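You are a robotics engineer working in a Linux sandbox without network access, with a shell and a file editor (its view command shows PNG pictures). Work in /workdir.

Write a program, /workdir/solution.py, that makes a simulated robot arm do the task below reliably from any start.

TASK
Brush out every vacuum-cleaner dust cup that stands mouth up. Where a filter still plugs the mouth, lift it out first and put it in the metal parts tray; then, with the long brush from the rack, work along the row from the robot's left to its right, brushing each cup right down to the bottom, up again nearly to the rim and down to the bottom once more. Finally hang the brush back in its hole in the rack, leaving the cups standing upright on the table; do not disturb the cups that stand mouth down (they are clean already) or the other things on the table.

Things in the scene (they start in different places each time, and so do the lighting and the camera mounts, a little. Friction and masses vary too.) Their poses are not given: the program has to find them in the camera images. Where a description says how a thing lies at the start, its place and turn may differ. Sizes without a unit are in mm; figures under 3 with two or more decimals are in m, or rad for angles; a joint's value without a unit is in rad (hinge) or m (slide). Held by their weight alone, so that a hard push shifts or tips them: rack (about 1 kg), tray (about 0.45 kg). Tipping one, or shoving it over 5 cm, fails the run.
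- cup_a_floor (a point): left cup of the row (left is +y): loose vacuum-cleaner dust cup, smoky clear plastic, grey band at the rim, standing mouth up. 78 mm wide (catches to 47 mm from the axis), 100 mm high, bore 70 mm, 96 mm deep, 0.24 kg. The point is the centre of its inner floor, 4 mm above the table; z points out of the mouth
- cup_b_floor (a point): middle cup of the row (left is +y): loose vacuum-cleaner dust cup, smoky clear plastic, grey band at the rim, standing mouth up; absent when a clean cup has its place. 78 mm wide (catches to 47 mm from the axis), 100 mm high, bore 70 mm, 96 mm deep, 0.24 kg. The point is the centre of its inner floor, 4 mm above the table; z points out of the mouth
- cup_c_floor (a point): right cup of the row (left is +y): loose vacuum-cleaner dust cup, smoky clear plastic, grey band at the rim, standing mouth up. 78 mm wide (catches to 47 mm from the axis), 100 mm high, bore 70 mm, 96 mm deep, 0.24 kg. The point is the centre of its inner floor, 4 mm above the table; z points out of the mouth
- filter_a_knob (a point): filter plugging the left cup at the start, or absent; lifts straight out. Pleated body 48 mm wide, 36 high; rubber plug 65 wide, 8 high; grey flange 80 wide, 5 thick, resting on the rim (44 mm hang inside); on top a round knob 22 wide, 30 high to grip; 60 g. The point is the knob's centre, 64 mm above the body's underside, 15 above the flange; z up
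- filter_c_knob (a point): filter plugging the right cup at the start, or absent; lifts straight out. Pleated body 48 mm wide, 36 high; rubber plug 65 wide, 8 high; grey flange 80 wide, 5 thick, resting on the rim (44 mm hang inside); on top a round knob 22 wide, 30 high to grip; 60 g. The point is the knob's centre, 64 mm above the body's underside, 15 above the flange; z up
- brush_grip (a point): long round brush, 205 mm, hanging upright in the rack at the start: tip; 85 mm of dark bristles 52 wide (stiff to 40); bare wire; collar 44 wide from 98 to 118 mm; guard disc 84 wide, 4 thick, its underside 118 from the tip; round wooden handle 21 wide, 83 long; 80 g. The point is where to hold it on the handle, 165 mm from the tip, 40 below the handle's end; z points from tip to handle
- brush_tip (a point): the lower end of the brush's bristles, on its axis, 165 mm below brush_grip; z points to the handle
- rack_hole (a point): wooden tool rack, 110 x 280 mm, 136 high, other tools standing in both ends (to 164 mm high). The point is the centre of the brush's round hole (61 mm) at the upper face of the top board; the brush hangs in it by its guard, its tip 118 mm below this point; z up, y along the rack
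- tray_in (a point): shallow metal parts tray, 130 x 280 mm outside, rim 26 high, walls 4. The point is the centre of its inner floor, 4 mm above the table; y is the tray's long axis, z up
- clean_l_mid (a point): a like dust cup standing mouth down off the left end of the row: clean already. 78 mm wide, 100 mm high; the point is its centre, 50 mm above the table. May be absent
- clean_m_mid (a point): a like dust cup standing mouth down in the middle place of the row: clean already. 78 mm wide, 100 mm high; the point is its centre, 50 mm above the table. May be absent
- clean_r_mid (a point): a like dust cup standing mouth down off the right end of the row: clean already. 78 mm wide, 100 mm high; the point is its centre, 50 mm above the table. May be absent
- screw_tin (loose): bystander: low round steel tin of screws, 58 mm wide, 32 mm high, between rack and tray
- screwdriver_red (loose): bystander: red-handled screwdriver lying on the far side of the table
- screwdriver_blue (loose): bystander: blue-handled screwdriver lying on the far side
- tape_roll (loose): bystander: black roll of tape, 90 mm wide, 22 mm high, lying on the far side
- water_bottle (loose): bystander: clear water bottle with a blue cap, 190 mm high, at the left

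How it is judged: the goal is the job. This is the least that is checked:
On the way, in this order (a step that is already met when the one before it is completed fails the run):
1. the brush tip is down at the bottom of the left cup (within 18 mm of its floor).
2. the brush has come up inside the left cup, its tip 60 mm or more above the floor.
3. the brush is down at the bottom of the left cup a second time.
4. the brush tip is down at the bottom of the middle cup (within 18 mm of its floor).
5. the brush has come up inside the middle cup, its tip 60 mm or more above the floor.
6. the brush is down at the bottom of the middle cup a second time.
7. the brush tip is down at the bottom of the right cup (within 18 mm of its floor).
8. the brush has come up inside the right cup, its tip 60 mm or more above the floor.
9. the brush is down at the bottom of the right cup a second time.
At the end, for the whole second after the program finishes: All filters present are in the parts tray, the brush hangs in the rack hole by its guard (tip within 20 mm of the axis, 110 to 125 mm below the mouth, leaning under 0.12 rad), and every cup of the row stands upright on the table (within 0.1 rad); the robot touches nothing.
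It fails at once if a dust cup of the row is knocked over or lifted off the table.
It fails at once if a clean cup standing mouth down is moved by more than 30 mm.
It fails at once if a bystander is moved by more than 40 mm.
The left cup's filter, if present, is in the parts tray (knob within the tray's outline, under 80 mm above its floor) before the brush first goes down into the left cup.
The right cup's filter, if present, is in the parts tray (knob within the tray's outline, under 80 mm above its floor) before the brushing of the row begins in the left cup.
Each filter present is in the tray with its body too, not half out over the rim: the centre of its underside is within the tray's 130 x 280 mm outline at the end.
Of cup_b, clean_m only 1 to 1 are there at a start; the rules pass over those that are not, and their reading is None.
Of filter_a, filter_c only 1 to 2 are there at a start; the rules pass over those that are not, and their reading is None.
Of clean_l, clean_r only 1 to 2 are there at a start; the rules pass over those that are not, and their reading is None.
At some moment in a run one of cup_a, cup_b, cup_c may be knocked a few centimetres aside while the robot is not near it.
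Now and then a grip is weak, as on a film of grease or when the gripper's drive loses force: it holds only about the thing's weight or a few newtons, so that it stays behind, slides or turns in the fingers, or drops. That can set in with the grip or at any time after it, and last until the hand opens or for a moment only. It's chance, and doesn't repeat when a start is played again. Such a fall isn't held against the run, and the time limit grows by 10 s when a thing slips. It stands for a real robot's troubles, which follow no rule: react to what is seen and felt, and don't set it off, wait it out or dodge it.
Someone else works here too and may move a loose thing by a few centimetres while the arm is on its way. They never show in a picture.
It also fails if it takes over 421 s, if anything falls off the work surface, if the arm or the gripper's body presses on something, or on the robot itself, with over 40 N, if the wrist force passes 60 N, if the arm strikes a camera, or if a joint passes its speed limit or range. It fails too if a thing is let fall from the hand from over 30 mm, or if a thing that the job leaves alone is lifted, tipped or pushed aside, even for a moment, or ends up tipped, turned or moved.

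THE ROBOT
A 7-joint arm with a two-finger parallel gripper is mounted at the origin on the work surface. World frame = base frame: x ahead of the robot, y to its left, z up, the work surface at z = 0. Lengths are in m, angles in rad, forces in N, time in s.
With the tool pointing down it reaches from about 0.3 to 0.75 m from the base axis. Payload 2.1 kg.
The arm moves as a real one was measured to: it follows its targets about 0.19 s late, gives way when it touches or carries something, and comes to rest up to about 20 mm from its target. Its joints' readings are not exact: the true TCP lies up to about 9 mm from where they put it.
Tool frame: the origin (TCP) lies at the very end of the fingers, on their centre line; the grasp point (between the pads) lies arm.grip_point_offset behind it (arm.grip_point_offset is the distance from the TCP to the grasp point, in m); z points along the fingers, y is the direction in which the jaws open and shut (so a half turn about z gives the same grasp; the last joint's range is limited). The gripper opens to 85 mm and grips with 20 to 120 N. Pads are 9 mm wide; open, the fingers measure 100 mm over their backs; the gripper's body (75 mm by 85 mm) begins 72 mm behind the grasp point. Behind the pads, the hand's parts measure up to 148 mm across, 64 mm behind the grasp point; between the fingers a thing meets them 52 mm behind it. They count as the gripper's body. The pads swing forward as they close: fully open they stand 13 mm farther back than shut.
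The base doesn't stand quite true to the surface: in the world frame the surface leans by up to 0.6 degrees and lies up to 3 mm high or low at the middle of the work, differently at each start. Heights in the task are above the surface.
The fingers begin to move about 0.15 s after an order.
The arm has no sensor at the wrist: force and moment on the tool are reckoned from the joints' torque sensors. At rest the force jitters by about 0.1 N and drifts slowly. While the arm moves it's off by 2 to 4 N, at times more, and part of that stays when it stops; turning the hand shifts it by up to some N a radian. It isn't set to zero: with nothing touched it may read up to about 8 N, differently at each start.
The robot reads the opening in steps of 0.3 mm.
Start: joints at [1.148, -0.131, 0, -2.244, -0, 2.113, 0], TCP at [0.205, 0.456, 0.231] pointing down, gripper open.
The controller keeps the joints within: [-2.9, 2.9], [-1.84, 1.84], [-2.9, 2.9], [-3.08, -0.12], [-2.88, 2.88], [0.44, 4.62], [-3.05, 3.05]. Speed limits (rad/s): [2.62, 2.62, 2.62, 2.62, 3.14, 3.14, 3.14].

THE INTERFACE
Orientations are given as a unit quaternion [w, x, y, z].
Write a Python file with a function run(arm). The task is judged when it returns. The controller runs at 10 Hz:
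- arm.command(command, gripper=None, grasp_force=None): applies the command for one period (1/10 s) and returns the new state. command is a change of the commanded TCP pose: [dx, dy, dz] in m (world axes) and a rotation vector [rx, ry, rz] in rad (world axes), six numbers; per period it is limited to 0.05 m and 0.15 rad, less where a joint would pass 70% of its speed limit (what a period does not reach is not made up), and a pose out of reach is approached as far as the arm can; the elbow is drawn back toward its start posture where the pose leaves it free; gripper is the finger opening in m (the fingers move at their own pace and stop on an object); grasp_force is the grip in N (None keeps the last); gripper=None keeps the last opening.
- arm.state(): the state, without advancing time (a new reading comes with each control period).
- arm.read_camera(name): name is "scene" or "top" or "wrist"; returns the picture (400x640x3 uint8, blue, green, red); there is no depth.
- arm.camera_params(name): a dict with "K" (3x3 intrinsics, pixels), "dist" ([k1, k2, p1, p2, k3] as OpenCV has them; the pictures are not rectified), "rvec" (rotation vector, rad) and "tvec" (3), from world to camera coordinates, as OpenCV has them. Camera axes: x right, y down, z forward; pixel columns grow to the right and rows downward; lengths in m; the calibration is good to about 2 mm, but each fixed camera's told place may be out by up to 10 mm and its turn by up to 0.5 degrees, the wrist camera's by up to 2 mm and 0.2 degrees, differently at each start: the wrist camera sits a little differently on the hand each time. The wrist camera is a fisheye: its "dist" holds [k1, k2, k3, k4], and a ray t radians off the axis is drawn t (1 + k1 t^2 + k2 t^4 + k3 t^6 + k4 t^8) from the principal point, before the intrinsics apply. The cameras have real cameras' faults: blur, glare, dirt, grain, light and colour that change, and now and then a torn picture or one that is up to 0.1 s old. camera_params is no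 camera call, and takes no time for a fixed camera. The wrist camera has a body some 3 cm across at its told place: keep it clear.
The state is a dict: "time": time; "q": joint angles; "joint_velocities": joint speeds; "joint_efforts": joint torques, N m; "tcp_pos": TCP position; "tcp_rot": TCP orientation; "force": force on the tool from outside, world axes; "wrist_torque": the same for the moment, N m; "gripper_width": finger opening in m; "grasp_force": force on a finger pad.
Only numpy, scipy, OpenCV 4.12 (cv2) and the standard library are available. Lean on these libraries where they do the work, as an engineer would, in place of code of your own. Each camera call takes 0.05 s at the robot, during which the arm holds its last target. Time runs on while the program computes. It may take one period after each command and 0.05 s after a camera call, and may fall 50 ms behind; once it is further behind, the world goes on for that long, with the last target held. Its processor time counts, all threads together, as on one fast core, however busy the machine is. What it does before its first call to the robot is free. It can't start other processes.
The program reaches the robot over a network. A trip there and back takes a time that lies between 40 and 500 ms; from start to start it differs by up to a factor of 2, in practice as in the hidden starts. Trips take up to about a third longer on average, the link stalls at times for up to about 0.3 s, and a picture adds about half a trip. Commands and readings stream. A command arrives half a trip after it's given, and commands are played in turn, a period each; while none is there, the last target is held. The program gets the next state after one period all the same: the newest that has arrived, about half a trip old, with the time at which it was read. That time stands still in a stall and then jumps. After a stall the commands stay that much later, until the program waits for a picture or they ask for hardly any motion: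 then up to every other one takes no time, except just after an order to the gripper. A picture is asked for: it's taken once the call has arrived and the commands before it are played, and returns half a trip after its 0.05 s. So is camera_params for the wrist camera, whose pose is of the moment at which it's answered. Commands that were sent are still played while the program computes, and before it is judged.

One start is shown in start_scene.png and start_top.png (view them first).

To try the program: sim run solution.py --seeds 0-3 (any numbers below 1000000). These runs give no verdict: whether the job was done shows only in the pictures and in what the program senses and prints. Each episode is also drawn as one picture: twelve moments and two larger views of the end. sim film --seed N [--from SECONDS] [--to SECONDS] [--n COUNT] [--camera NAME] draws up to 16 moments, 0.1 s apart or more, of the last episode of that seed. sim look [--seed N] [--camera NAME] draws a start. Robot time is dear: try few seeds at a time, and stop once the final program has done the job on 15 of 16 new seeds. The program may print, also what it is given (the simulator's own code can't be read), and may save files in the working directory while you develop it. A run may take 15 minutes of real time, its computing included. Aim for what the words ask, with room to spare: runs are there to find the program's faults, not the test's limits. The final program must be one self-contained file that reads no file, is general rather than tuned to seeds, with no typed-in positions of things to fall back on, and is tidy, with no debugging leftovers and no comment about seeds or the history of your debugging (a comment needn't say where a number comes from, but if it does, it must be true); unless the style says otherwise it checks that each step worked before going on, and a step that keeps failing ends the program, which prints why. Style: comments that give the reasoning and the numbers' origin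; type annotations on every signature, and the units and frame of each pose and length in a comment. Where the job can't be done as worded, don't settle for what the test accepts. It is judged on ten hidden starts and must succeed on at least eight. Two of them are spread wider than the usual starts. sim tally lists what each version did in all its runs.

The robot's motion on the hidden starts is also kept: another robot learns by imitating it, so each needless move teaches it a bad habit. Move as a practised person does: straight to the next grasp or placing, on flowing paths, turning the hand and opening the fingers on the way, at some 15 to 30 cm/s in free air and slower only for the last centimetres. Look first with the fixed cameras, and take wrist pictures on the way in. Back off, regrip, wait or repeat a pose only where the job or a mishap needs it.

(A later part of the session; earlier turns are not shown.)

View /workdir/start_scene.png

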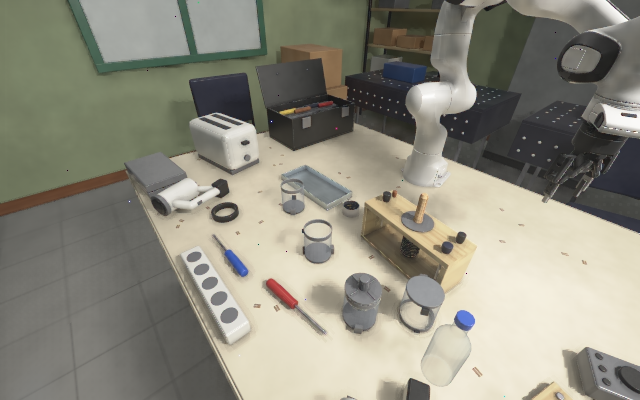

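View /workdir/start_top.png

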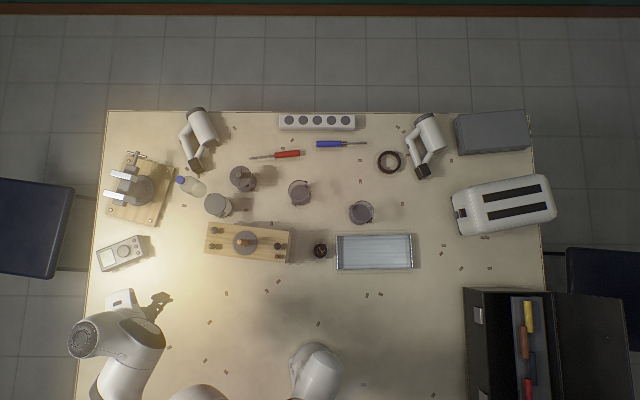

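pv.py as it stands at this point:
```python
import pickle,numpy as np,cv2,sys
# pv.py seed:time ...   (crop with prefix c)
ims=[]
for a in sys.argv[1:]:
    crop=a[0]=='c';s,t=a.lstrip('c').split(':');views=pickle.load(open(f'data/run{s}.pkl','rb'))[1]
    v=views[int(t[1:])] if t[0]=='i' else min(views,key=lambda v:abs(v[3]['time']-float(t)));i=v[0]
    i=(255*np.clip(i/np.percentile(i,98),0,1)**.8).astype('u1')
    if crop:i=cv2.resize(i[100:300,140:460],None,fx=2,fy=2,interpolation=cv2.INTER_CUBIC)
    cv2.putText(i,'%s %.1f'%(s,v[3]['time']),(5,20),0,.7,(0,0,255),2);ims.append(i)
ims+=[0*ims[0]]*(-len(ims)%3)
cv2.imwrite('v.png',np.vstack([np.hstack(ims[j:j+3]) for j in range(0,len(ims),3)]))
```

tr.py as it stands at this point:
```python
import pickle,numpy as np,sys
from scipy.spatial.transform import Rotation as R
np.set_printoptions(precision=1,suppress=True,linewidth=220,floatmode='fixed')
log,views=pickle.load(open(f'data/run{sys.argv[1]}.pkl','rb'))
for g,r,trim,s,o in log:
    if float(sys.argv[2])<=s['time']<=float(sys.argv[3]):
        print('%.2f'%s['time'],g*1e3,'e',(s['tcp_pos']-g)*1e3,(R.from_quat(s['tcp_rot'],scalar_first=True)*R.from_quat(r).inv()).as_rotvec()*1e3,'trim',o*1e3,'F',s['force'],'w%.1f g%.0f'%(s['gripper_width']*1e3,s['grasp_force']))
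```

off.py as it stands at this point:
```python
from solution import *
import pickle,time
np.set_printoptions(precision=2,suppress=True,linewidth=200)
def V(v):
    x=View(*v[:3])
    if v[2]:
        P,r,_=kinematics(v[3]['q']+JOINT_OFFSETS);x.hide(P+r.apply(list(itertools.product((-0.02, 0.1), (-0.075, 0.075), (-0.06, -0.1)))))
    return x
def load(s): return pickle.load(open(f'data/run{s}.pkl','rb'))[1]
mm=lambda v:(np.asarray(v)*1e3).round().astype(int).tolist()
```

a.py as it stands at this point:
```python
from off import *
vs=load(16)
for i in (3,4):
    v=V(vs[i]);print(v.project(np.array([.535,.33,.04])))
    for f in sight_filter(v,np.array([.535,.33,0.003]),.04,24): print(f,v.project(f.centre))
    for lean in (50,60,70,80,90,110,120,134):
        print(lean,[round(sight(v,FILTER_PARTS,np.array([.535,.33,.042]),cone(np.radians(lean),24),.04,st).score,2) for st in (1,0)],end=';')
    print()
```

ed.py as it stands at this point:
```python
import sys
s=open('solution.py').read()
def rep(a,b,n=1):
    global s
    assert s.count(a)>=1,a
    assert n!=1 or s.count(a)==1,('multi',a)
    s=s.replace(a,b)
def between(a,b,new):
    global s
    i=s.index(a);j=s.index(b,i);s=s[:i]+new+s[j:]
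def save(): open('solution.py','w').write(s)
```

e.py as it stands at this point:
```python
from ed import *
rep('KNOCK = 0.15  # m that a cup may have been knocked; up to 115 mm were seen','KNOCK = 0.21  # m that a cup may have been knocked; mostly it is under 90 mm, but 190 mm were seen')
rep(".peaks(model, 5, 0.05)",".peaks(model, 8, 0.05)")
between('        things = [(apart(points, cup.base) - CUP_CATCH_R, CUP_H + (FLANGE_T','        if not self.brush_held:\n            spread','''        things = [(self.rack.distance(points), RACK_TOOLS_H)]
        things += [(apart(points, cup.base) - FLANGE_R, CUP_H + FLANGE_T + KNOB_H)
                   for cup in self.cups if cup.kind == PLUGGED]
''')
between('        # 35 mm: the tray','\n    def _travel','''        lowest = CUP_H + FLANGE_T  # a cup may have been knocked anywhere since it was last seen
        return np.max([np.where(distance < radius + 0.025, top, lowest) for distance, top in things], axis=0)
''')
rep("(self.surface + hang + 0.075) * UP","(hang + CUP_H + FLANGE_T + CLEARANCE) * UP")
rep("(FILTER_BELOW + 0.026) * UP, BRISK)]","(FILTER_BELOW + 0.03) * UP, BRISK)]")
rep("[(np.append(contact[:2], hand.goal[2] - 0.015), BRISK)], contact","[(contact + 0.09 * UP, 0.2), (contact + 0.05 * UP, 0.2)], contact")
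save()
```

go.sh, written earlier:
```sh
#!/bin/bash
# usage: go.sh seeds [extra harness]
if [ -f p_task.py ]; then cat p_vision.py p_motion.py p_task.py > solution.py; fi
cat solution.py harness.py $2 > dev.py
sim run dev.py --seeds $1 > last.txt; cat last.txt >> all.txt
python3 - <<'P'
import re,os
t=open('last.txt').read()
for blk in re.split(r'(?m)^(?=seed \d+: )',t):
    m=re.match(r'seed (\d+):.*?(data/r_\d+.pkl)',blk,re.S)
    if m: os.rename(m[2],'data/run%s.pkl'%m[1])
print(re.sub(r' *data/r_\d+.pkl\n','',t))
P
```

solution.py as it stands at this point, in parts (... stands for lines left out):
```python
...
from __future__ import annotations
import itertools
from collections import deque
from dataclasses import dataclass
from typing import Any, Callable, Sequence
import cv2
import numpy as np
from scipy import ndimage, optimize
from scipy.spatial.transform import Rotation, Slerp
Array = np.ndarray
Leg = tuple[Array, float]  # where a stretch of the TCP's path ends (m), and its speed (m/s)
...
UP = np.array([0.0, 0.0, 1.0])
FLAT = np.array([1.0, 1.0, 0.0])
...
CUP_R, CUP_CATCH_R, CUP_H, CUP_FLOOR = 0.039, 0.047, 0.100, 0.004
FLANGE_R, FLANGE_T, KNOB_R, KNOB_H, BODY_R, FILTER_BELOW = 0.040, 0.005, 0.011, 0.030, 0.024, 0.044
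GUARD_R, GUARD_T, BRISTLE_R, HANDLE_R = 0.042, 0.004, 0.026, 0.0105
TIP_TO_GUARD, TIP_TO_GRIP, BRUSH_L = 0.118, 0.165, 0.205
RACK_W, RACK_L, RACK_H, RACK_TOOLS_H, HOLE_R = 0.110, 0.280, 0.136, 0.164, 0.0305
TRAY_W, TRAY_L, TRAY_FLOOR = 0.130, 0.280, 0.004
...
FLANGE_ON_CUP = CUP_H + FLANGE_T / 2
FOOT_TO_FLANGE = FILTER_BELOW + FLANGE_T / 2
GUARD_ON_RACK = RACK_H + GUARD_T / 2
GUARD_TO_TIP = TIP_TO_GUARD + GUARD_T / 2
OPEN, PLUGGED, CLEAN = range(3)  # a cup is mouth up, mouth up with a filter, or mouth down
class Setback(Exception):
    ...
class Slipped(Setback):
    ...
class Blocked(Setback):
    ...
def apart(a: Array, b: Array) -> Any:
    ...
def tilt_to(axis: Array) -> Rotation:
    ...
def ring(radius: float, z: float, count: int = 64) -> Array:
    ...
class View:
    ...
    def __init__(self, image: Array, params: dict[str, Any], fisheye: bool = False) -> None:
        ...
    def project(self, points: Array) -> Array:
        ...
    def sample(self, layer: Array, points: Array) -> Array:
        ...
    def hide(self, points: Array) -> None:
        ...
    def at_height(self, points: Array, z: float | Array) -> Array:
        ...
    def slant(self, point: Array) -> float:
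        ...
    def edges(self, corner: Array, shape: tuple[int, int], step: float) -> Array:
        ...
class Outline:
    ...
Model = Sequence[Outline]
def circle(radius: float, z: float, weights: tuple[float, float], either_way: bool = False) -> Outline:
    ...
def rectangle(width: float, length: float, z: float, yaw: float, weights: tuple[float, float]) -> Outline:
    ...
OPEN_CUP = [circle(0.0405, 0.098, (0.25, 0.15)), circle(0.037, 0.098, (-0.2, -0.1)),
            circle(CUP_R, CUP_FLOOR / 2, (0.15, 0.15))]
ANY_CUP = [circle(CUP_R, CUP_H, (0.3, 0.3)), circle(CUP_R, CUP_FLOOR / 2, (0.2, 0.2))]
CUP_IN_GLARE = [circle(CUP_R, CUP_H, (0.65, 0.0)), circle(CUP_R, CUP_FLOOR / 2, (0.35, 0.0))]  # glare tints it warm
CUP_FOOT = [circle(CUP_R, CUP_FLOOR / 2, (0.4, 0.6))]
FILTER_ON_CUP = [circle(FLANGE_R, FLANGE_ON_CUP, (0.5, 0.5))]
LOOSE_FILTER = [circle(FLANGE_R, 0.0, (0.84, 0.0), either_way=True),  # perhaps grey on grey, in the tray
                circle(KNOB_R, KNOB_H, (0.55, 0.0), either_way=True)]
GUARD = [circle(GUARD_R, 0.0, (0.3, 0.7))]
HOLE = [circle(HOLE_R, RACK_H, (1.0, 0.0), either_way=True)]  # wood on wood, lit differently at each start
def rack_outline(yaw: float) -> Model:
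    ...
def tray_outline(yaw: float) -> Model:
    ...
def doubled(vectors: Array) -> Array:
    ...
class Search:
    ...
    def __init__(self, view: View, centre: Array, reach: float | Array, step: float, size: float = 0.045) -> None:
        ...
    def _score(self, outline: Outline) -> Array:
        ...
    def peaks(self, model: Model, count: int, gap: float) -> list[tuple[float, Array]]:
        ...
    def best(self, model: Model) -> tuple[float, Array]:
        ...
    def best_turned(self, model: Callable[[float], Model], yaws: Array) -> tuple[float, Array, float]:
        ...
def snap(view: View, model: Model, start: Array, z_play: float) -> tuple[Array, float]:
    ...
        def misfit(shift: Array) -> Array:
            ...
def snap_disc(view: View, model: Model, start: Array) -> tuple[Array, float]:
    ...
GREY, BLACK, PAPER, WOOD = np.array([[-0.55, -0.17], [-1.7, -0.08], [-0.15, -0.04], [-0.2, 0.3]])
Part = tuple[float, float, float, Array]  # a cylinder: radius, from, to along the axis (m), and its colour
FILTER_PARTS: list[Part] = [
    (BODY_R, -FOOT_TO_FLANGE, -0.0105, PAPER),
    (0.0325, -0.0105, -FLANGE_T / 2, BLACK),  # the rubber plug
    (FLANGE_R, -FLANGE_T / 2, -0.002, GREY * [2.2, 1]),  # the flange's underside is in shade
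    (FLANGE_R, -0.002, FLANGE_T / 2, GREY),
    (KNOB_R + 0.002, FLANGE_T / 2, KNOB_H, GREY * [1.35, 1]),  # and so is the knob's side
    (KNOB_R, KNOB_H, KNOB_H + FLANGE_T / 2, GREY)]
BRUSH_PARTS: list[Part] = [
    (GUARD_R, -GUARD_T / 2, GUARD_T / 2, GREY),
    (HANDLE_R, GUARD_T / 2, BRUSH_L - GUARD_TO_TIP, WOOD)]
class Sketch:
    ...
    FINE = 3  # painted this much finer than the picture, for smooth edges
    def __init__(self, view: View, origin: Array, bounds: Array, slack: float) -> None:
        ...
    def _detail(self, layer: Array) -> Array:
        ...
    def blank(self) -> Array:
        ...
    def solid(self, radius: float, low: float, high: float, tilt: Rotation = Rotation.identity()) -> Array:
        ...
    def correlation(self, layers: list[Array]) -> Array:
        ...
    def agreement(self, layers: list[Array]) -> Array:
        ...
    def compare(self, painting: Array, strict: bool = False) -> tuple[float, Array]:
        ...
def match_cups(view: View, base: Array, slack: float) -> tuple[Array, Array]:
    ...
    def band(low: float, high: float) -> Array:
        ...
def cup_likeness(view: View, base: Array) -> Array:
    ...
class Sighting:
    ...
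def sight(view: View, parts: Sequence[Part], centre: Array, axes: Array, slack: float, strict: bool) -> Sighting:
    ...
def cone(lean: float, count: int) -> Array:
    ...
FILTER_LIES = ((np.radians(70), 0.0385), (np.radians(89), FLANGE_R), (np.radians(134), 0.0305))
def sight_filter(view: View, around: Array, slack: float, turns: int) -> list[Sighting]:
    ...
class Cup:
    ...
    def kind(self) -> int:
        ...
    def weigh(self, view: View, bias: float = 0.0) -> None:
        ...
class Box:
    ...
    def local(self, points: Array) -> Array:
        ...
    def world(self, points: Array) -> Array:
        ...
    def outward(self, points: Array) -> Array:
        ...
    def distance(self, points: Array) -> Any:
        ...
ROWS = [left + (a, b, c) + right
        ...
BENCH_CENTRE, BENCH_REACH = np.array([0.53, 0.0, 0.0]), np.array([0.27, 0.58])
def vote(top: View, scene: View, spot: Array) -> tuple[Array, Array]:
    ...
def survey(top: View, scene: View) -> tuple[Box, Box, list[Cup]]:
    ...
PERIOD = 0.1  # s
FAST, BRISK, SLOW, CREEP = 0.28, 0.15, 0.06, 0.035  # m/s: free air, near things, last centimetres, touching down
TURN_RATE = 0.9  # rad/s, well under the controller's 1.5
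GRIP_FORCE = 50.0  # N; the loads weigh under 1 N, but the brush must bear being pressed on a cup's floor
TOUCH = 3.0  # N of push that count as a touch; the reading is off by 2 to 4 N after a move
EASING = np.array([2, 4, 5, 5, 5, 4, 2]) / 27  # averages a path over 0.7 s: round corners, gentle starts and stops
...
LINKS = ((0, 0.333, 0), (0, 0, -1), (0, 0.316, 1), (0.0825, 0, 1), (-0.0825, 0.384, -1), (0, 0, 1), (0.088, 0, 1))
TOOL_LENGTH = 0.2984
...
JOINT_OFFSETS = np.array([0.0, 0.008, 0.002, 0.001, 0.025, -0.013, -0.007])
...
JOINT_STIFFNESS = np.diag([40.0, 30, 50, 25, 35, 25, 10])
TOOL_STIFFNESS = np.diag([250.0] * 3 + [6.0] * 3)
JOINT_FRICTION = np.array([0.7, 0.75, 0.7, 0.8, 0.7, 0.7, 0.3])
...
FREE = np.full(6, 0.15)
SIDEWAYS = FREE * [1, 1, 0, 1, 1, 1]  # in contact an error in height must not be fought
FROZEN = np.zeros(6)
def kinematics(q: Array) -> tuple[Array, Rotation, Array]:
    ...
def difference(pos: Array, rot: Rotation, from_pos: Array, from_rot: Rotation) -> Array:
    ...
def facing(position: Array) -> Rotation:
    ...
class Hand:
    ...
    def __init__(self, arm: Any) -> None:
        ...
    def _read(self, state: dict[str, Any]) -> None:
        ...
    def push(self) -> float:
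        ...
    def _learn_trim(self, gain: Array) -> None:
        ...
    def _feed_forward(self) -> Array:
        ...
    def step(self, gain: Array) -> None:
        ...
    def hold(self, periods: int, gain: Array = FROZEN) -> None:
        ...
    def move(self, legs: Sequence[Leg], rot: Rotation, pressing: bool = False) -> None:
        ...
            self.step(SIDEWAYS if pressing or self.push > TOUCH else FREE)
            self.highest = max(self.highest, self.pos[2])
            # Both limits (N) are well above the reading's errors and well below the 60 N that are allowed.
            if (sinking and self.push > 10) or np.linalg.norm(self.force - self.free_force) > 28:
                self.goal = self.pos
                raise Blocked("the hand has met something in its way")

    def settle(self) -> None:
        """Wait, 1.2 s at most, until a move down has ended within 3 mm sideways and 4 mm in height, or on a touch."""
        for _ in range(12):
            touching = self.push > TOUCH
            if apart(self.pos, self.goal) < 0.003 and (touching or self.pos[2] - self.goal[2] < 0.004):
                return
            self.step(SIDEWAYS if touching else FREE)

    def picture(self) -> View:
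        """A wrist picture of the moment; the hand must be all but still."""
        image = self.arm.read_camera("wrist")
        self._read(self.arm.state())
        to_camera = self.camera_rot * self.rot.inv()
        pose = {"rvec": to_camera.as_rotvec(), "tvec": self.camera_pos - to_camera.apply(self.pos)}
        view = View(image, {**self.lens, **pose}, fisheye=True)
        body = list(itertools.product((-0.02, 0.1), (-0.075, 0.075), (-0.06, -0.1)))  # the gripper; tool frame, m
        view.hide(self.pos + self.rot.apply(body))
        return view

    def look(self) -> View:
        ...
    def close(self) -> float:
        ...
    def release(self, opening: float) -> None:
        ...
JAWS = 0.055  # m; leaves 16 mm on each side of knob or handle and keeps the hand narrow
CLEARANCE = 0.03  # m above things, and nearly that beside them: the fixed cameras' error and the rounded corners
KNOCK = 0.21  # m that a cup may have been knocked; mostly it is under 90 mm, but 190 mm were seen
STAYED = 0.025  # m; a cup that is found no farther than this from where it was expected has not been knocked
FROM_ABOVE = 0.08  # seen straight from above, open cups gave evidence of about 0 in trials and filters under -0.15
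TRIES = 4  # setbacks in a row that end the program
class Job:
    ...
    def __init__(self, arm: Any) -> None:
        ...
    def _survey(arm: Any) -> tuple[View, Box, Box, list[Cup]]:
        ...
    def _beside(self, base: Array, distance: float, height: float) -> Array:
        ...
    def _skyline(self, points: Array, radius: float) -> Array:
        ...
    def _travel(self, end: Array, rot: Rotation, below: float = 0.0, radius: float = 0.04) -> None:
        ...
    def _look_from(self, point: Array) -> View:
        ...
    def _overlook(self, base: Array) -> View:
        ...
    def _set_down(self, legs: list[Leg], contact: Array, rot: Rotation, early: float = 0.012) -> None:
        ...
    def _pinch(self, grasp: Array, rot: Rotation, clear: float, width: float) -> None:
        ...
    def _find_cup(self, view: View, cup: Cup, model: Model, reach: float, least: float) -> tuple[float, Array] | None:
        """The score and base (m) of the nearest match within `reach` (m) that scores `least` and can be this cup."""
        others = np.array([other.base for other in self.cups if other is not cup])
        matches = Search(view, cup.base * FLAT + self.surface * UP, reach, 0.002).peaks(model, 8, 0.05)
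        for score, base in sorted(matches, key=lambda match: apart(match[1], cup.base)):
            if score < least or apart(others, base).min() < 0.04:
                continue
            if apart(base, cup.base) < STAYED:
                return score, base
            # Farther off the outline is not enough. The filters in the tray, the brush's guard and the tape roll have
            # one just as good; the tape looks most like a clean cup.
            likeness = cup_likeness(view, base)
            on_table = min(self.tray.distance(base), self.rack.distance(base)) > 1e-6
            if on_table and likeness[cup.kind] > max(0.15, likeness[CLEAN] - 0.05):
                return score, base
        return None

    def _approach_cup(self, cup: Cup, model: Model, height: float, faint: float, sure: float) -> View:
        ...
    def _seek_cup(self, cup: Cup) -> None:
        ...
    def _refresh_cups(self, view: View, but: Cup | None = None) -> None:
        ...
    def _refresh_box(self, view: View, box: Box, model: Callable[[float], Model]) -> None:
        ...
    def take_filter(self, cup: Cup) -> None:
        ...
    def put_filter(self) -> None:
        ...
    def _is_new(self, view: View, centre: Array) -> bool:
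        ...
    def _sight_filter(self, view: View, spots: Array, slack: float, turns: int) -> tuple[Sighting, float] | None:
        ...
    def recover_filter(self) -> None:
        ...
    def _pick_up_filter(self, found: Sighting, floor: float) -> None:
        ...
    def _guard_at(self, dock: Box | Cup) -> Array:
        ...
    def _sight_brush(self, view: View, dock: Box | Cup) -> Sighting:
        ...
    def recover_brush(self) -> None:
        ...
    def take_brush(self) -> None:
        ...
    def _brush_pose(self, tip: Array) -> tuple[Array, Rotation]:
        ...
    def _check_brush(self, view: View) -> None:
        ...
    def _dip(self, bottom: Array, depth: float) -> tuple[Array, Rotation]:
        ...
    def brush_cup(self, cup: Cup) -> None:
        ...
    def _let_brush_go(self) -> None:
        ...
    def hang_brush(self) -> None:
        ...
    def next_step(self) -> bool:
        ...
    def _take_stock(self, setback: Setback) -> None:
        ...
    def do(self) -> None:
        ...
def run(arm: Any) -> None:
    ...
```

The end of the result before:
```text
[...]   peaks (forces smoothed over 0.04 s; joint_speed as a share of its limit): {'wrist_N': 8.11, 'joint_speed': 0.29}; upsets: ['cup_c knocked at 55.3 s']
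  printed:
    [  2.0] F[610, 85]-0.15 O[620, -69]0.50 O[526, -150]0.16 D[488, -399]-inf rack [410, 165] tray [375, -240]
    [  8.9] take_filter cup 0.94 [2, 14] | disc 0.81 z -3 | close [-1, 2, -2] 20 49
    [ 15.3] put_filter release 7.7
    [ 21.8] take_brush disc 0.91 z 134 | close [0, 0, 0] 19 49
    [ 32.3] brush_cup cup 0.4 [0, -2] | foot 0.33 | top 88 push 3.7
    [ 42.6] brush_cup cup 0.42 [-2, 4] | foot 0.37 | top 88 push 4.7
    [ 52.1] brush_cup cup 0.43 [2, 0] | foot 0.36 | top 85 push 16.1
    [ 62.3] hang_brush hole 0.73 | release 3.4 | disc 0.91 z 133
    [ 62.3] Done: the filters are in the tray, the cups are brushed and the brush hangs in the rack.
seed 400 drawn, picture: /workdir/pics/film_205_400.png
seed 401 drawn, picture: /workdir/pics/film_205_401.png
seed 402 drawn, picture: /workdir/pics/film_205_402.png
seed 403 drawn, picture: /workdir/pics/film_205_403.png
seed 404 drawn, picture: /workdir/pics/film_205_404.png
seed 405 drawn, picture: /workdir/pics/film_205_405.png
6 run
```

```bash
cd /workdir && python3 pv.py 403:37 403:39 403:42 403:44.5 403:48 401:37 401:41 403:67 405:49; cat > tr.py <<'P'
import pickle,sys,numpy as np
np.set_printoptions(precision=1,suppress=True,linewidth=200)
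log=pickle.load(open(f'data/run{sys.argv[1]}.pkl','rb'))[0]
for g,q,tr,s,p,r in log:
    if float(sys.argv[2])<=s['time']<=float(sys.argv[3]): print('%.2f'%s['time'],g*1e3,p*1e3,np.array(s['force']),round(s['grasp_force']))
P
python3 tr.py 403 66.5 70.3; python3 tr.py 405 50.3 52.8
```

View /workdir/v.png

```text
66.51 [682.2 -90.1 141.5] [680.1 -88.  147. ] [-0.3 -2.  -1.2] 49
66.60 [682.2 -90.1 141.5] [680.3 -88.  147. ] [-1.2 -1.5 -0. ] 49
66.72 [682.2 -90.1 141.5] [680.3 -88.1 147. ] [-2.  -1.9  1.2] 49
66.82 [682.2 -90.1 141.5] [680.3 -88.2 147. ] [-2.2 -1.1  1.7] 49
67.50 [682.2 -90.1 142.6] [680.3 -88.8 146.8] [-2.4 -1.4  4.4] 50
67.58 [682.2 -90.1 146. ] [680.3 -88.8 146.8] [-2.5 -1.4  4.3] 50
67.70 [682.2 -90.1 152.1] [680.4 -88.7 146.8] [-2.3 -1.3  4.8] 50
67.80 [682.2 -90.1 161. ] [680.3 -88.8 146.8] [-2.4 -1.5  4.5] 50
67.87 [682.2 -90.1 172.6] [680.3 -88.7 146.8] [-2.2 -1.4  4.6] 50
68.00 [682.2 -90.1 186.5] [680.6 -88.6 147.1] [-2.4 -1.6 -1.2] 49
68.07 [682.2 -90.1 201.5] [681.  -88.4 147.5] [-2.4 -1.2 -1.3] 49
68.15 [682.2 -90.1 215.4] [681.7 -88.3 149.6] [-2.3 -0.3 -3.3] 49
68.30 [682.2 -90.1 225.9] [684.3 -88.3 158.7] [-1.9 -0.9 -1.6] 49
68.30 [682.2 -90.1 231.4] [684.3 -88.3 158.7] [-1.9 -0.9 -1.6] 49
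68.30 [682.2 -90.1 231.3] [684.3 -88.3 158.7] [-1.9 -0.9 -1.6] 49
68.61 [682.2 -90.1 225.7] [686.8 -88.8 199.3] [-1.  -1.9 -2.5] 49
68.65 [682.2 -90.1 215.1] [686.9 -88.9 205.7] [ 0.3 -1.3 -1.7] 49
68.81 [682.2 -90.1 201.3] [687.  -88.9 219.9] [-0.1 -1.3 -0.8] 49
68.91 [682.2 -90.1 187.5] [686.3 -89.  222.6] [-0.8 -0.9 -1.9] 49
69.00 [682.2 -90.1 175.4] [686.1 -89.1 225.8] [-1.7 -1.3 -1.5] 49
69.05 [682.2 -90.1 165.5] [686.3 -89.1 227.7] [-0.7 -0.5 -1.4] 49
69.21 [682.2 -90.1 157.7] [686.5 -89.7 229.6] [-1.6 -1.  -0.7] 49
69.31 [682.2 -90.1 152. ] [685.4 -90.1 224.6] [-1.7 -1.3 -0.1] 49
69.38 [682.2 -90.1 148.2] [684.5 -90.4 217.4] [-0.4 -2.5  0.7] 49
69.48 [682.2 -90.1 145.7] [683.5 -90.6 204.3] [-0.6 -2.3 -1.6] 49
69.58 [682.2 -90.1 143.9] [682.7 -90.6 190.4] [-0.2 -0.1 -0.9] 49
69.71 [682.2 -90.1 142.6] [681.6 -90.6 171.6] [-1.5 -3.4 -1.8] 49
69.78 [682.2 -90.1 142. ] [681.1 -90.6 163.2] [-2.2 -2.8 -1.7] 49
69.86 [682.2 -90.1 141.9] [680.7 -90.6 156.5] [-0.  -1.3  0.9] 49
69.93 [682.2 -90.1 143.2] [680.3 -90.6 151.5] [-1.  -1.1  0.7] 49
70.07 [682.2 -90.1 147.2] [680.3 -90.8 147. ] [-0.6  1.  -0.1] 49
70.21 [682.2 -90.1 154.5] [680.6 -90.9 147. ] [-1.7  1.9  1.5] 49
70.24 [682.2 -90.1 165.2] [680.6 -90.9 147. ] [-1.8  1.8  1.6] 49
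50.33 [ 527.7 -134.3  203. ] [ 526.9 -135.8  147.8] [-1.   2.9 -0.6] 49
50.42 [ 527.7 -134.3  216.4] [ 528.  -134.9  149.2] [-1.   3.7 -0.7] 49
50.53 [ 527.7 -134.3  225.9] [ 530.2 -134.2  153.4] [ 1.   2.6 -1.4] 49
50.62 [ 527.7 -134.3  230.1] [ 531.4 -133.8  159.2] [0.2 4.6 0.6] 49
50.69 [ 527.7 -134.3  228.8] [ 532.1 -133.6  165.3] [-0.7  2.4 -0.8] 49
50.82 [ 527.7 -134.3  222. ] [ 533.2 -133.   181.3] [ 1.   4.7 -0.6] 49
50.92 [ 527.7 -134.3  210.4] [ 533.7 -132.4  196.7] [-0.1  3.3  0.7] 49
51.02 [ 527.7 -134.3  196.3] [ 533.9 -131.8  212.1] [-1.5  3.5 -0.2] 49
51.12 [ 527.7 -134.3  182.9] [ 533.6 -131.4  225.4] [0.7 3.2 0.4] 49
51.20 [ 527.7 -134.3  171.3] [ 533.7 -131.4  231. ] [-0.4  2.6  1.1] 49
51.30 [ 527.7 -134.3  161.8] [ 533.8 -131.6  232.5] [-0.4  3.8  1.3] 49
51.40 [ 527.7 -134.3  154.5] [ 531.5 -131.6  227.6] [0.3 5.7 1.9] 49
51.45 [ 527.7 -134.3  149.2] [ 530.5 -131.6  223.1] [-0.   5.5  0.6] 49
51.55 [ 527.7 -134.3  145.8] [ 528.9 -131.8  211. ] [-1.   4.1  0.1] 49
51.70 [ 527.7 -134.3  143.4] [ 527.1 -132.3  188.8] [-0.8  2.6  0.7] 49
51.82 [ 527.7 -134.3  141.7] [ 525.8 -132.8  172.6] [0.1 5.1 1. ] 49
51.89 [ 527.7 -134.3  140.6] [ 525.2 -133.1  164. ] [-0.1  4.4  2.2] 49
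51.99 [ 527.7 -134.3  140.1] [ 524.5 -133.4  155.1] [-0.5  5.5  2. ] 49
52.13 [ 527.7 -134.3  140. ] [ 524.2 -133.8  147.4] [-3.5  5.7 18.7] 51
52.19 [ 524.2 -133.9  148.7] [ 524.9 -134.2  147.4] [-1.8  3.4  8.4] 50
52.27 [ 524.3 -133.9  152.7] [ 524.9 -134.3  147.4] [-1.4  3.4  7. ] 49
52.33 [ 524.5 -133.9  160. ] [ 524.9 -134.3  147.4] [-1.8  3.7  7. ] 49
52.53 [ 524.8 -133.9  170.7] [ 525.  -134.4  147.4] [-2.   3.4  8.4] 50
52.60 [ 525.2 -134.   184.7] [ 525.  -134.3  147.4] [-2.   3.2  8.5] 50
52.73 [ 525.6 -134.   201.4] [ 525.1 -134.3  147.6] [-0.5  2.4  3.2] 49
```

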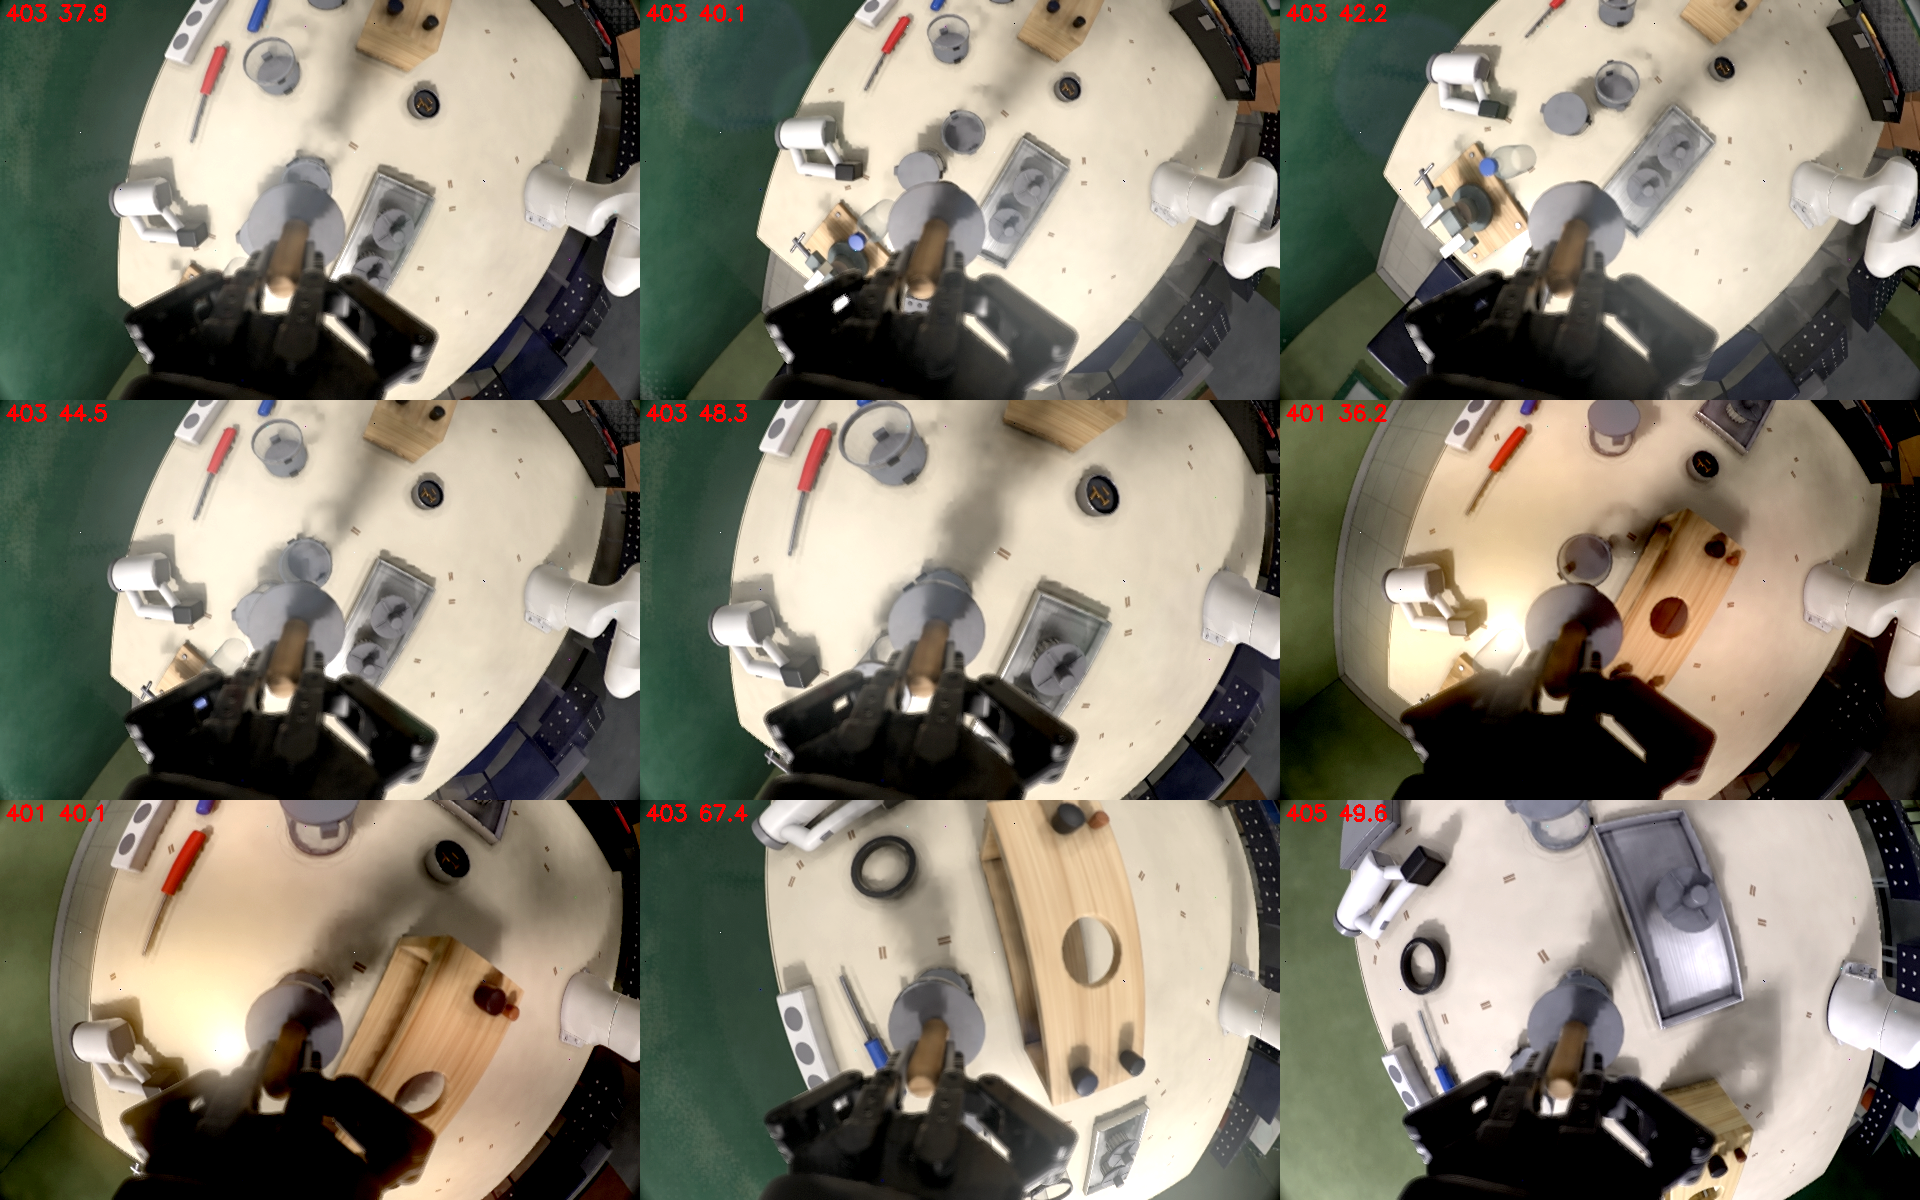

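```bash
cd /workdir && cat > a.py <<'P'
from off import *
for s,t in ((401,36.2),(401,4.5),(403,37.9),(405,49),(404,36),(28,5),(234,5),(219,5),(100,15),(402,25)):
    v=min(load(s),key=lambda v:abs(v[3]['time']-t));im=cv2.GaussianBlur(v[0],(0,0),1.5).astype(float)
    print(s,'grip L',np.median(im[280:330,170:230],(0,1)),'R',np.median(im[290:340,340:400],(0,1)),'bottom',np.median(im[350:,240:340],(0,1)),'table',np.percentile(im[60:200,220:420],70,(0,1)),'min',np.percentile(im[60:260,200:440],.5,(0,1)))
im=load(103)[0][0];im=cv2.GaussianBlur(im,(0,0),1).astype(float);print(im[161,267],im[150,240],im[239,316],np.percentile(im,.5,(0,1)))
v=load(403);w=V(min(v,key=lambda v:abs(v[3]['time']-40.1)));sc,b=Search(w,np.array([.545,.25,0]),.04,.002).best(ANY_CUP);print(sc,b,cup_likeness(w,b))
P
python3 a.py
```

```text
401 grip L [0. 2. 7.] R [0. 0. 0.] bottom [0. 0. 0.] table [63. 83. 99.] min [0. 0. 2.]
401 grip L [ 6. 12. 18.] R [0. 0. 3.] bottom [0. 0. 0.] table [59. 77. 92.] min [0. 0. 2.]
403 grip L [12. 13. 13.] R [5. 7. 9.] bottom [0. 1. 1.] table [116. 132. 142.] min [18. 21. 23.]
405 grip L [2. 2. 4.] R [2. 1. 1.] bottom [0. 0. 0.] table [105. 110. 117.] min [11. 13. 15.]
404 grip L [11. 15. 16.] R [37. 42. 45.] bottom [5. 8. 8.] table [187. 214. 226.] min [15. 35. 43.]
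28 grip L [21. 22. 25.] R [50. 54. 58.] bottom [16. 18. 19.] table [64. 74. 96.] min [18. 24. 27.]
234 grip L [7. 8. 9.] R [14. 18. 21.] bottom [0. 0. 0.] table [ 86. 101. 110.] min [1. 6. 8.]
219 grip L [13. 14. 18.] R [19. 21. 26.] bottom [0. 1. 3.] table [128. 136. 162.] min [ 5. 20. 34.]
100 grip L [2. 3. 3.] R [6. 4. 4.] bottom [0. 0. 0.] table [128. 136. 140.] min [16. 14. 13.]
402 grip L [0. 0. 0.] R [0. 0. 0.] bottom [0. 0. 0.] table [79. 88. 93.] min [0. 1. 1.]
[40. 63. 89.] [146. 176. 196.] [32. 53. 82.] [1. 1. 1.]
0.8654605150222778 [0.54 0.26 0.  ] [0.63 0.71 0.75]
```

```bash
cd /workdir && cat > e.py <<'P'
from ed import *
rep("likeness[cup.kind] > max(0.15, likeness[CLEAN] - 0.05):","likeness[cup.kind] > np.clip(likeness[CLEAN] - 0.05, 0.15, 0.45):")
rep("one just as good; the tape looks most like a clean cup.","one just as good. The tape is most like a clean cup, and got up to 0.32 as any other kind in trials.")
between("    def settle(","    def picture",'''    def settle(self) -> None:
        """Wait, 1.2 s at most, until a move down has ended within 3 mm sideways and 4 mm in height (10 on a touch)."""
        for _ in range(12):
            touching = self.push > TOUCH
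            if apart(self.pos, self.goal) < 0.003 and self.pos[2] - self.goal[2] < (0.01 if touching else 0.004):
                return
            self.step(SIDEWAYS if touching else FREE)

''')
save()
P
python3 e.py; awk 'length>120{print FILENAME": "FNR}' solution.py; ./go.sh 406-413
```

```text
seed 406: ran (71.64 s, 0.51 s of it while the program computed)
  peaks (forces smoothed over 0.04 s; joint_speed as a share of its limit): {'wrist_N': 8.25, 'joint_speed': 0.4}; upsets: ['cup_c knocked at 22.9 s']
  printed:
    [  2.0] D[587, 371]-inf F[655, 151]-0.19 D[623, -9]-0.64 F[646, -221]-0.20 D[609, -360]-inf rack [365, 260] tray [450, -205]
    [  8.7] take_filter cup 0.96 [2, 6] | disc 0.95 z 0 | close [-1, 0, -2] 20 50
    [ 14.9] put_filter release 2.2
    [ 21.2] take_filter cup 0.91 [2, 6] | disc 0.92 z -1 | close [0, 4, -2] 20 49
    [ 26.8] put_filter release 2.4
    [ 34.1] take_brush disc 0.94 z 137 | close [1, 1, 1] 19 49
    [ 44.6] brush_cup cup 0.4 [-2, -2] | foot 0.32 | top 87 push 5.0
    [ 59.3] brush_cup nocup | cup 0.86 [-14, 66] | cup 0.36 [0, 0] | foot 0.29 | top 88 push 3.5
    [ 70.2] hang_brush hole 0.87 | release 5.2 | disc 0.89 z 135
    [ 70.2] Done: the filters are in the tray, the cups are brushed and the brush hangs in the rack.
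seed 407: ran (72.82 s, 0.55 s of it while the program computed)
  peaks (forces smoothed over 0.04 s; joint_speed as a share of its limit): {'wrist_N': 6.72, 'joint_speed': 0.36}; upsets: ['cup_b knocked at 43.0 s']
  printed:
    [  1.3] F[601, 259]-0.18 O[583, 120]0.70 F[559, -99]-0.13 D[637, -346]-inf rack [395, 190] tray [425, -250]
    [  7.4] take_filter cup 0.97 [-8, 4] | disc 0.92 z -2 | close [-2, -1, -2] 20 50
    [ 13.9] put_filter release 4.3
    [ 20.0] take_filter cup 0.95 [-8, 4] | disc 0.92 z -1 | close [-2, 2, -1] 20 50
    [ 25.5] put_filter release 0.7
    [ 31.7] take_brush disc 0.92 z 135 | close [0, 0, 0] 19 49
    [ 41.6] brush_cup cup 0.41 [2, -4] | foot 0.33 | top 89 push 4.7
    [ 52.5] brush_cup cup 0.29 [-22, 26] | cup 0.43 [0, 2] | foot 0.32 | top 85 push 3.1
    [ 61.8] brush_cup cup 0.41 [0, 0] | foot 0.34 | top 88 push 3.4
    [ 71.4] hang_brush hole 0.91 | release 3.3 | disc 0.89 z 135
    [ 71.4] Done: the filters are in the tray, the cups are brushed and the brush hangs in the rack.
seed 408: ran (54.47 s, 0.51 s of it while the program computed)
  peaks (forces smoothed over 0.04 s; joint_speed as a share of its limit): {'wrist_N': 11.6, 'joint_speed': 0.43}; upsets: ['tray was moved 26 mm at 4.8 s', 'cup_a knocked at 33.3 s']
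  printed:
    [  1.9] O[625, 168]0.28 D[624, -14]-0.56 F[695, -166]-0.20 D[617, -412]-inf rack [450, 225] tray [470, -135]
    [  9.4] take_filter cup 0.9 [2, 10] | disc 0.89 z -3 | close [0, 0, -1] 19 50
    [ 15.1] put_filter release 4.4
    [ 21.6] take_brush disc 0.89 z 133 | close [-1, -1, -1] 19 49
    [ 31.9] brush_cup cup 0.39 [-6, -4] | foot 0.32 | top 86 push 4.3
    [ 42.3] brush_cup cup 0.36 [0, 2] | foot 0.4 | top 87 push 3.2
    [ 52.9] hang_brush hole 0.64 | release 4.5 | disc 0.89 z 134
    [ 52.9] Done: the filters are in the tray, the cups are brushed and the brush hangs in the rack.
seed 409: ran (58.18 s, 0.67 s of it while the program computed)
  peaks (forces smoothed over 0.04 s; joint_speed as a share of its limit): {'wrist_N': 8.02, 'joint_speed': 0.32}
  printed:
    [  1.3] D[525, 232]-inf F[603, 149]-0.23 O[561, 7]0.46 O[593, -173]0.25 rack [435, 70] tray [435, -240]
    [  7.2] take_filter cup 0.84 [8, 6] | disc 0.92 z -1 | close [-1, 2, -3] 19 49
    [ 13.5] put_filter release 2.4
    [ 19.4] take_brush disc 0.94 z 135 | close [0, 0, 0] 19 49
    [ 29.3] brush_cup cup 0.4 [2, -4] | foot 0.39 | top 89 push 4.5
    [ 38.2] brush_cup cup 0.41 [0, 4] | foot 0.38 | top 88 push 3.8
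    [ 47.3] brush_cup cup 0.43 [0, 0] | foot 0.37 | top 88 push 3.3
    [ 56.7] hang_brush hole 0.89 | release 5.7 | disc 0.92 z 135
    [ 56.7] Done: the filters are in the tray, the cups are brushed and the brush hangs in the rack.
seed 410: ran (59.88 s, 0.6 s of it while the program computed)
  peaks (forces smoothed over 0.04 s; joint_speed as a share of its limit): {'wrist_N': 9.68, 'joint_speed': 0.33}; upsets: ['cup_a knocked at 55.1 s']
  printed:
    [  1.5] O[634, 252]0.29 O[626, 65]0.61 F[553, -133]-0.20 D[594, -348]-inf rack [440, 180] tray [360, -240]
    [  8.3] take_filter cup 0.96 [0, -12] | disc 0.92 z -2 | close [1, 2, -1] 20 50
    [ 13.8] put_filter release 3.4
    [ 20.4] take_brush disc 1.0 z 136 | close [-1, 0, 0] 19 49
    [ 30.1] brush_cup cup 0.43 [-2, -6] | foot 0.3 | top 85 push 4.6
    [ 39.4] brush_cup cup 0.41 [-2, 4] | foot 0.34 | top 88 push 3.7
    [ 48.7] brush_cup cup 0.44 [2, 2] | foot 0.32 | top 86 push 5.1
    [ 58.4] hang_brush hole 0.9 | release 6.6 | disc 0.92 z 137
    [ 58.4] Done: the filters are in the tray, the cups are brushed and the brush hangs in the rack.
seed 411: ran (51.56 s, 0.53 s of it while the program computed)
  peaks (forces smoothed over 0.04 s; joint_speed as a share of its limit): {'wrist_N': 4.31, 'joint_speed': 0.26}; upsets: ['tray was moved 29 mm at 11.1 s', 'cup_a knocked at 14.4 s']
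  printed:
    [  1.5] D[539, 400]-inf O[661, 198]0.24 D[573, 54]-0.70 F[647, -116]-0.23 D[568, -360]-inf rack [495, -180] tray [440, 260]
    [  8.1] take_filter cup 0.96 [8, -6] | disc 0.95 z 0 | close [0, 1, -1] 19 50
    [ 14.5] put_filter release 1.6
    [ 20.6] take_brush disc 1.0 z 137 | close [0, 2, -1] 19 49
    [ 31.2] brush_cup cup 0.45 [-36, 6] | foot 0.35 | top 89 push 4.5
    [ 40.8] brush_cup cup 0.44 [-2, 0] | foot 0.32 | top 88 push 5.8
    [ 50.1] hang_brush hole 0.66 | release 0.3 | disc 0.92 z 138
    [ 50.1] Done: the filters are in the tray, the cups are brushed and the brush hangs in the rack.
seed 412: ran (62.86 s, 0.55 s of it while the program computed)
  peaks (forces smoothed over 0.04 s; joint_speed as a share of its limit): {'wrist_N': 9.23, 'joint_speed': 0.38}; upsets: ['cup_c knocked at 13.7 s']
  printed:
    [  1.6] O[577, 221]0.22 O[670, 62]0.32 F[653, -173]-0.25 D[590, -349]-inf rack [375, -200] tray [380, 225]
    [  8.6] take_filter cup 0.99 [6, -8] | disc 0.94 z -6 | close [0, 1, -1] 20 50
    [ 15.2] put_filter release 4.3
    [ 21.5] take_brush disc 1.0 z 134 | close [0, 0, 0] 19 49
    [ 32.6] brush_cup cup 0.49 [6, -4] | foot 0.33 | top 88 push 5.6
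    [ 42.0] brush_cup cup 0.47 [-4, 2] | foot 0.31 | top 86 push 3.3
    [ 51.9] brush_cup cup 0.47 [0, -4] | foot 0.36 | top 87 push 3.1
    [ 61.4] hang_brush hole 0.82 | release 7.2 | disc 0.91 z 132
    [ 61.4] Done: the filters are in the tray, the cups are brushed and the brush hangs in the rack.
seed 413: ran (68.02 s, 0.98 s of it while the program computed)
  peaks (forces smoothed over 0.04 s; joint_speed as a share of its limit): {'wrist_N': 10.74, 'joint_speed': 0.36}; upsets: ['tray was moved 29 mm at 11.6 s']
  printed:
    [  1.7] D[599, 313]-inf O[674, 230]0.37 D[653, 19]-0.64 F[700, -78]-0.20 D[654, -334]-inf rack [385, 215] tray [500, -150]
    [  9.5] take_filter cup 0.92 [-8, 2] | disc 0.95 z -1 | close [-1, 0, 0] 20 50
    [ 15.1] put_filter release 2.4
    [ 21.4] take_brush disc 0.95 z 138 | close [-1, -1, 0] 19 49
    [ 29.6] brush_cup SLID [-2, 0, 14] [ 0.002 -0.     1.   ] | cup 0.43 [0, -2] | SLID [-2, 0, 14] [ 0.002 -0.     1.   ] | foot 0.36 | release 11.2
    [ 29.6] Trying again: the brush has slid in the fingers.
    [ 36.7] take_brush sightB 0.69 [655, 229, 124] [0. 0. 1.] | disc 0.86 z 125 | close [-3, 2, -4] 19 49
    [ 46.1] brush_cup cup 0.48 [0, -2] | foot 0.37 | top 86 push 3.4
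    [ 56.2] brush_cup cup 0.39 [0, 0] | foot 0.39 | top 88 push 5.0
    [ 66.6] hang_brush hole 0.75 | release 5.7 | disc 0.91 z 138
    [ 66.6] Done: the filters are in the tray, the cups are brushed and the brush hangs in the rack.
seed 406 drawn, picture: /workdir/pics/film_213_406.png
seed 407 drawn, picture: /workdir/pics/film_213_407.png
seed 408 drawn, picture: /workdir/pics/film_213_408.png
seed 409 drawn, picture: /workdir/pics/film_213_409.png
seed 410 drawn, picture: /workdir/pics/film_213_410.png
seed 411 drawn, picture: /workdir/pics/film_213_411.png
seed 412 drawn, picture: /workdir/pics/film_213_412.png
seed 413 drawn, picture: /workdir/pics/film_213_413.png
8 run
```

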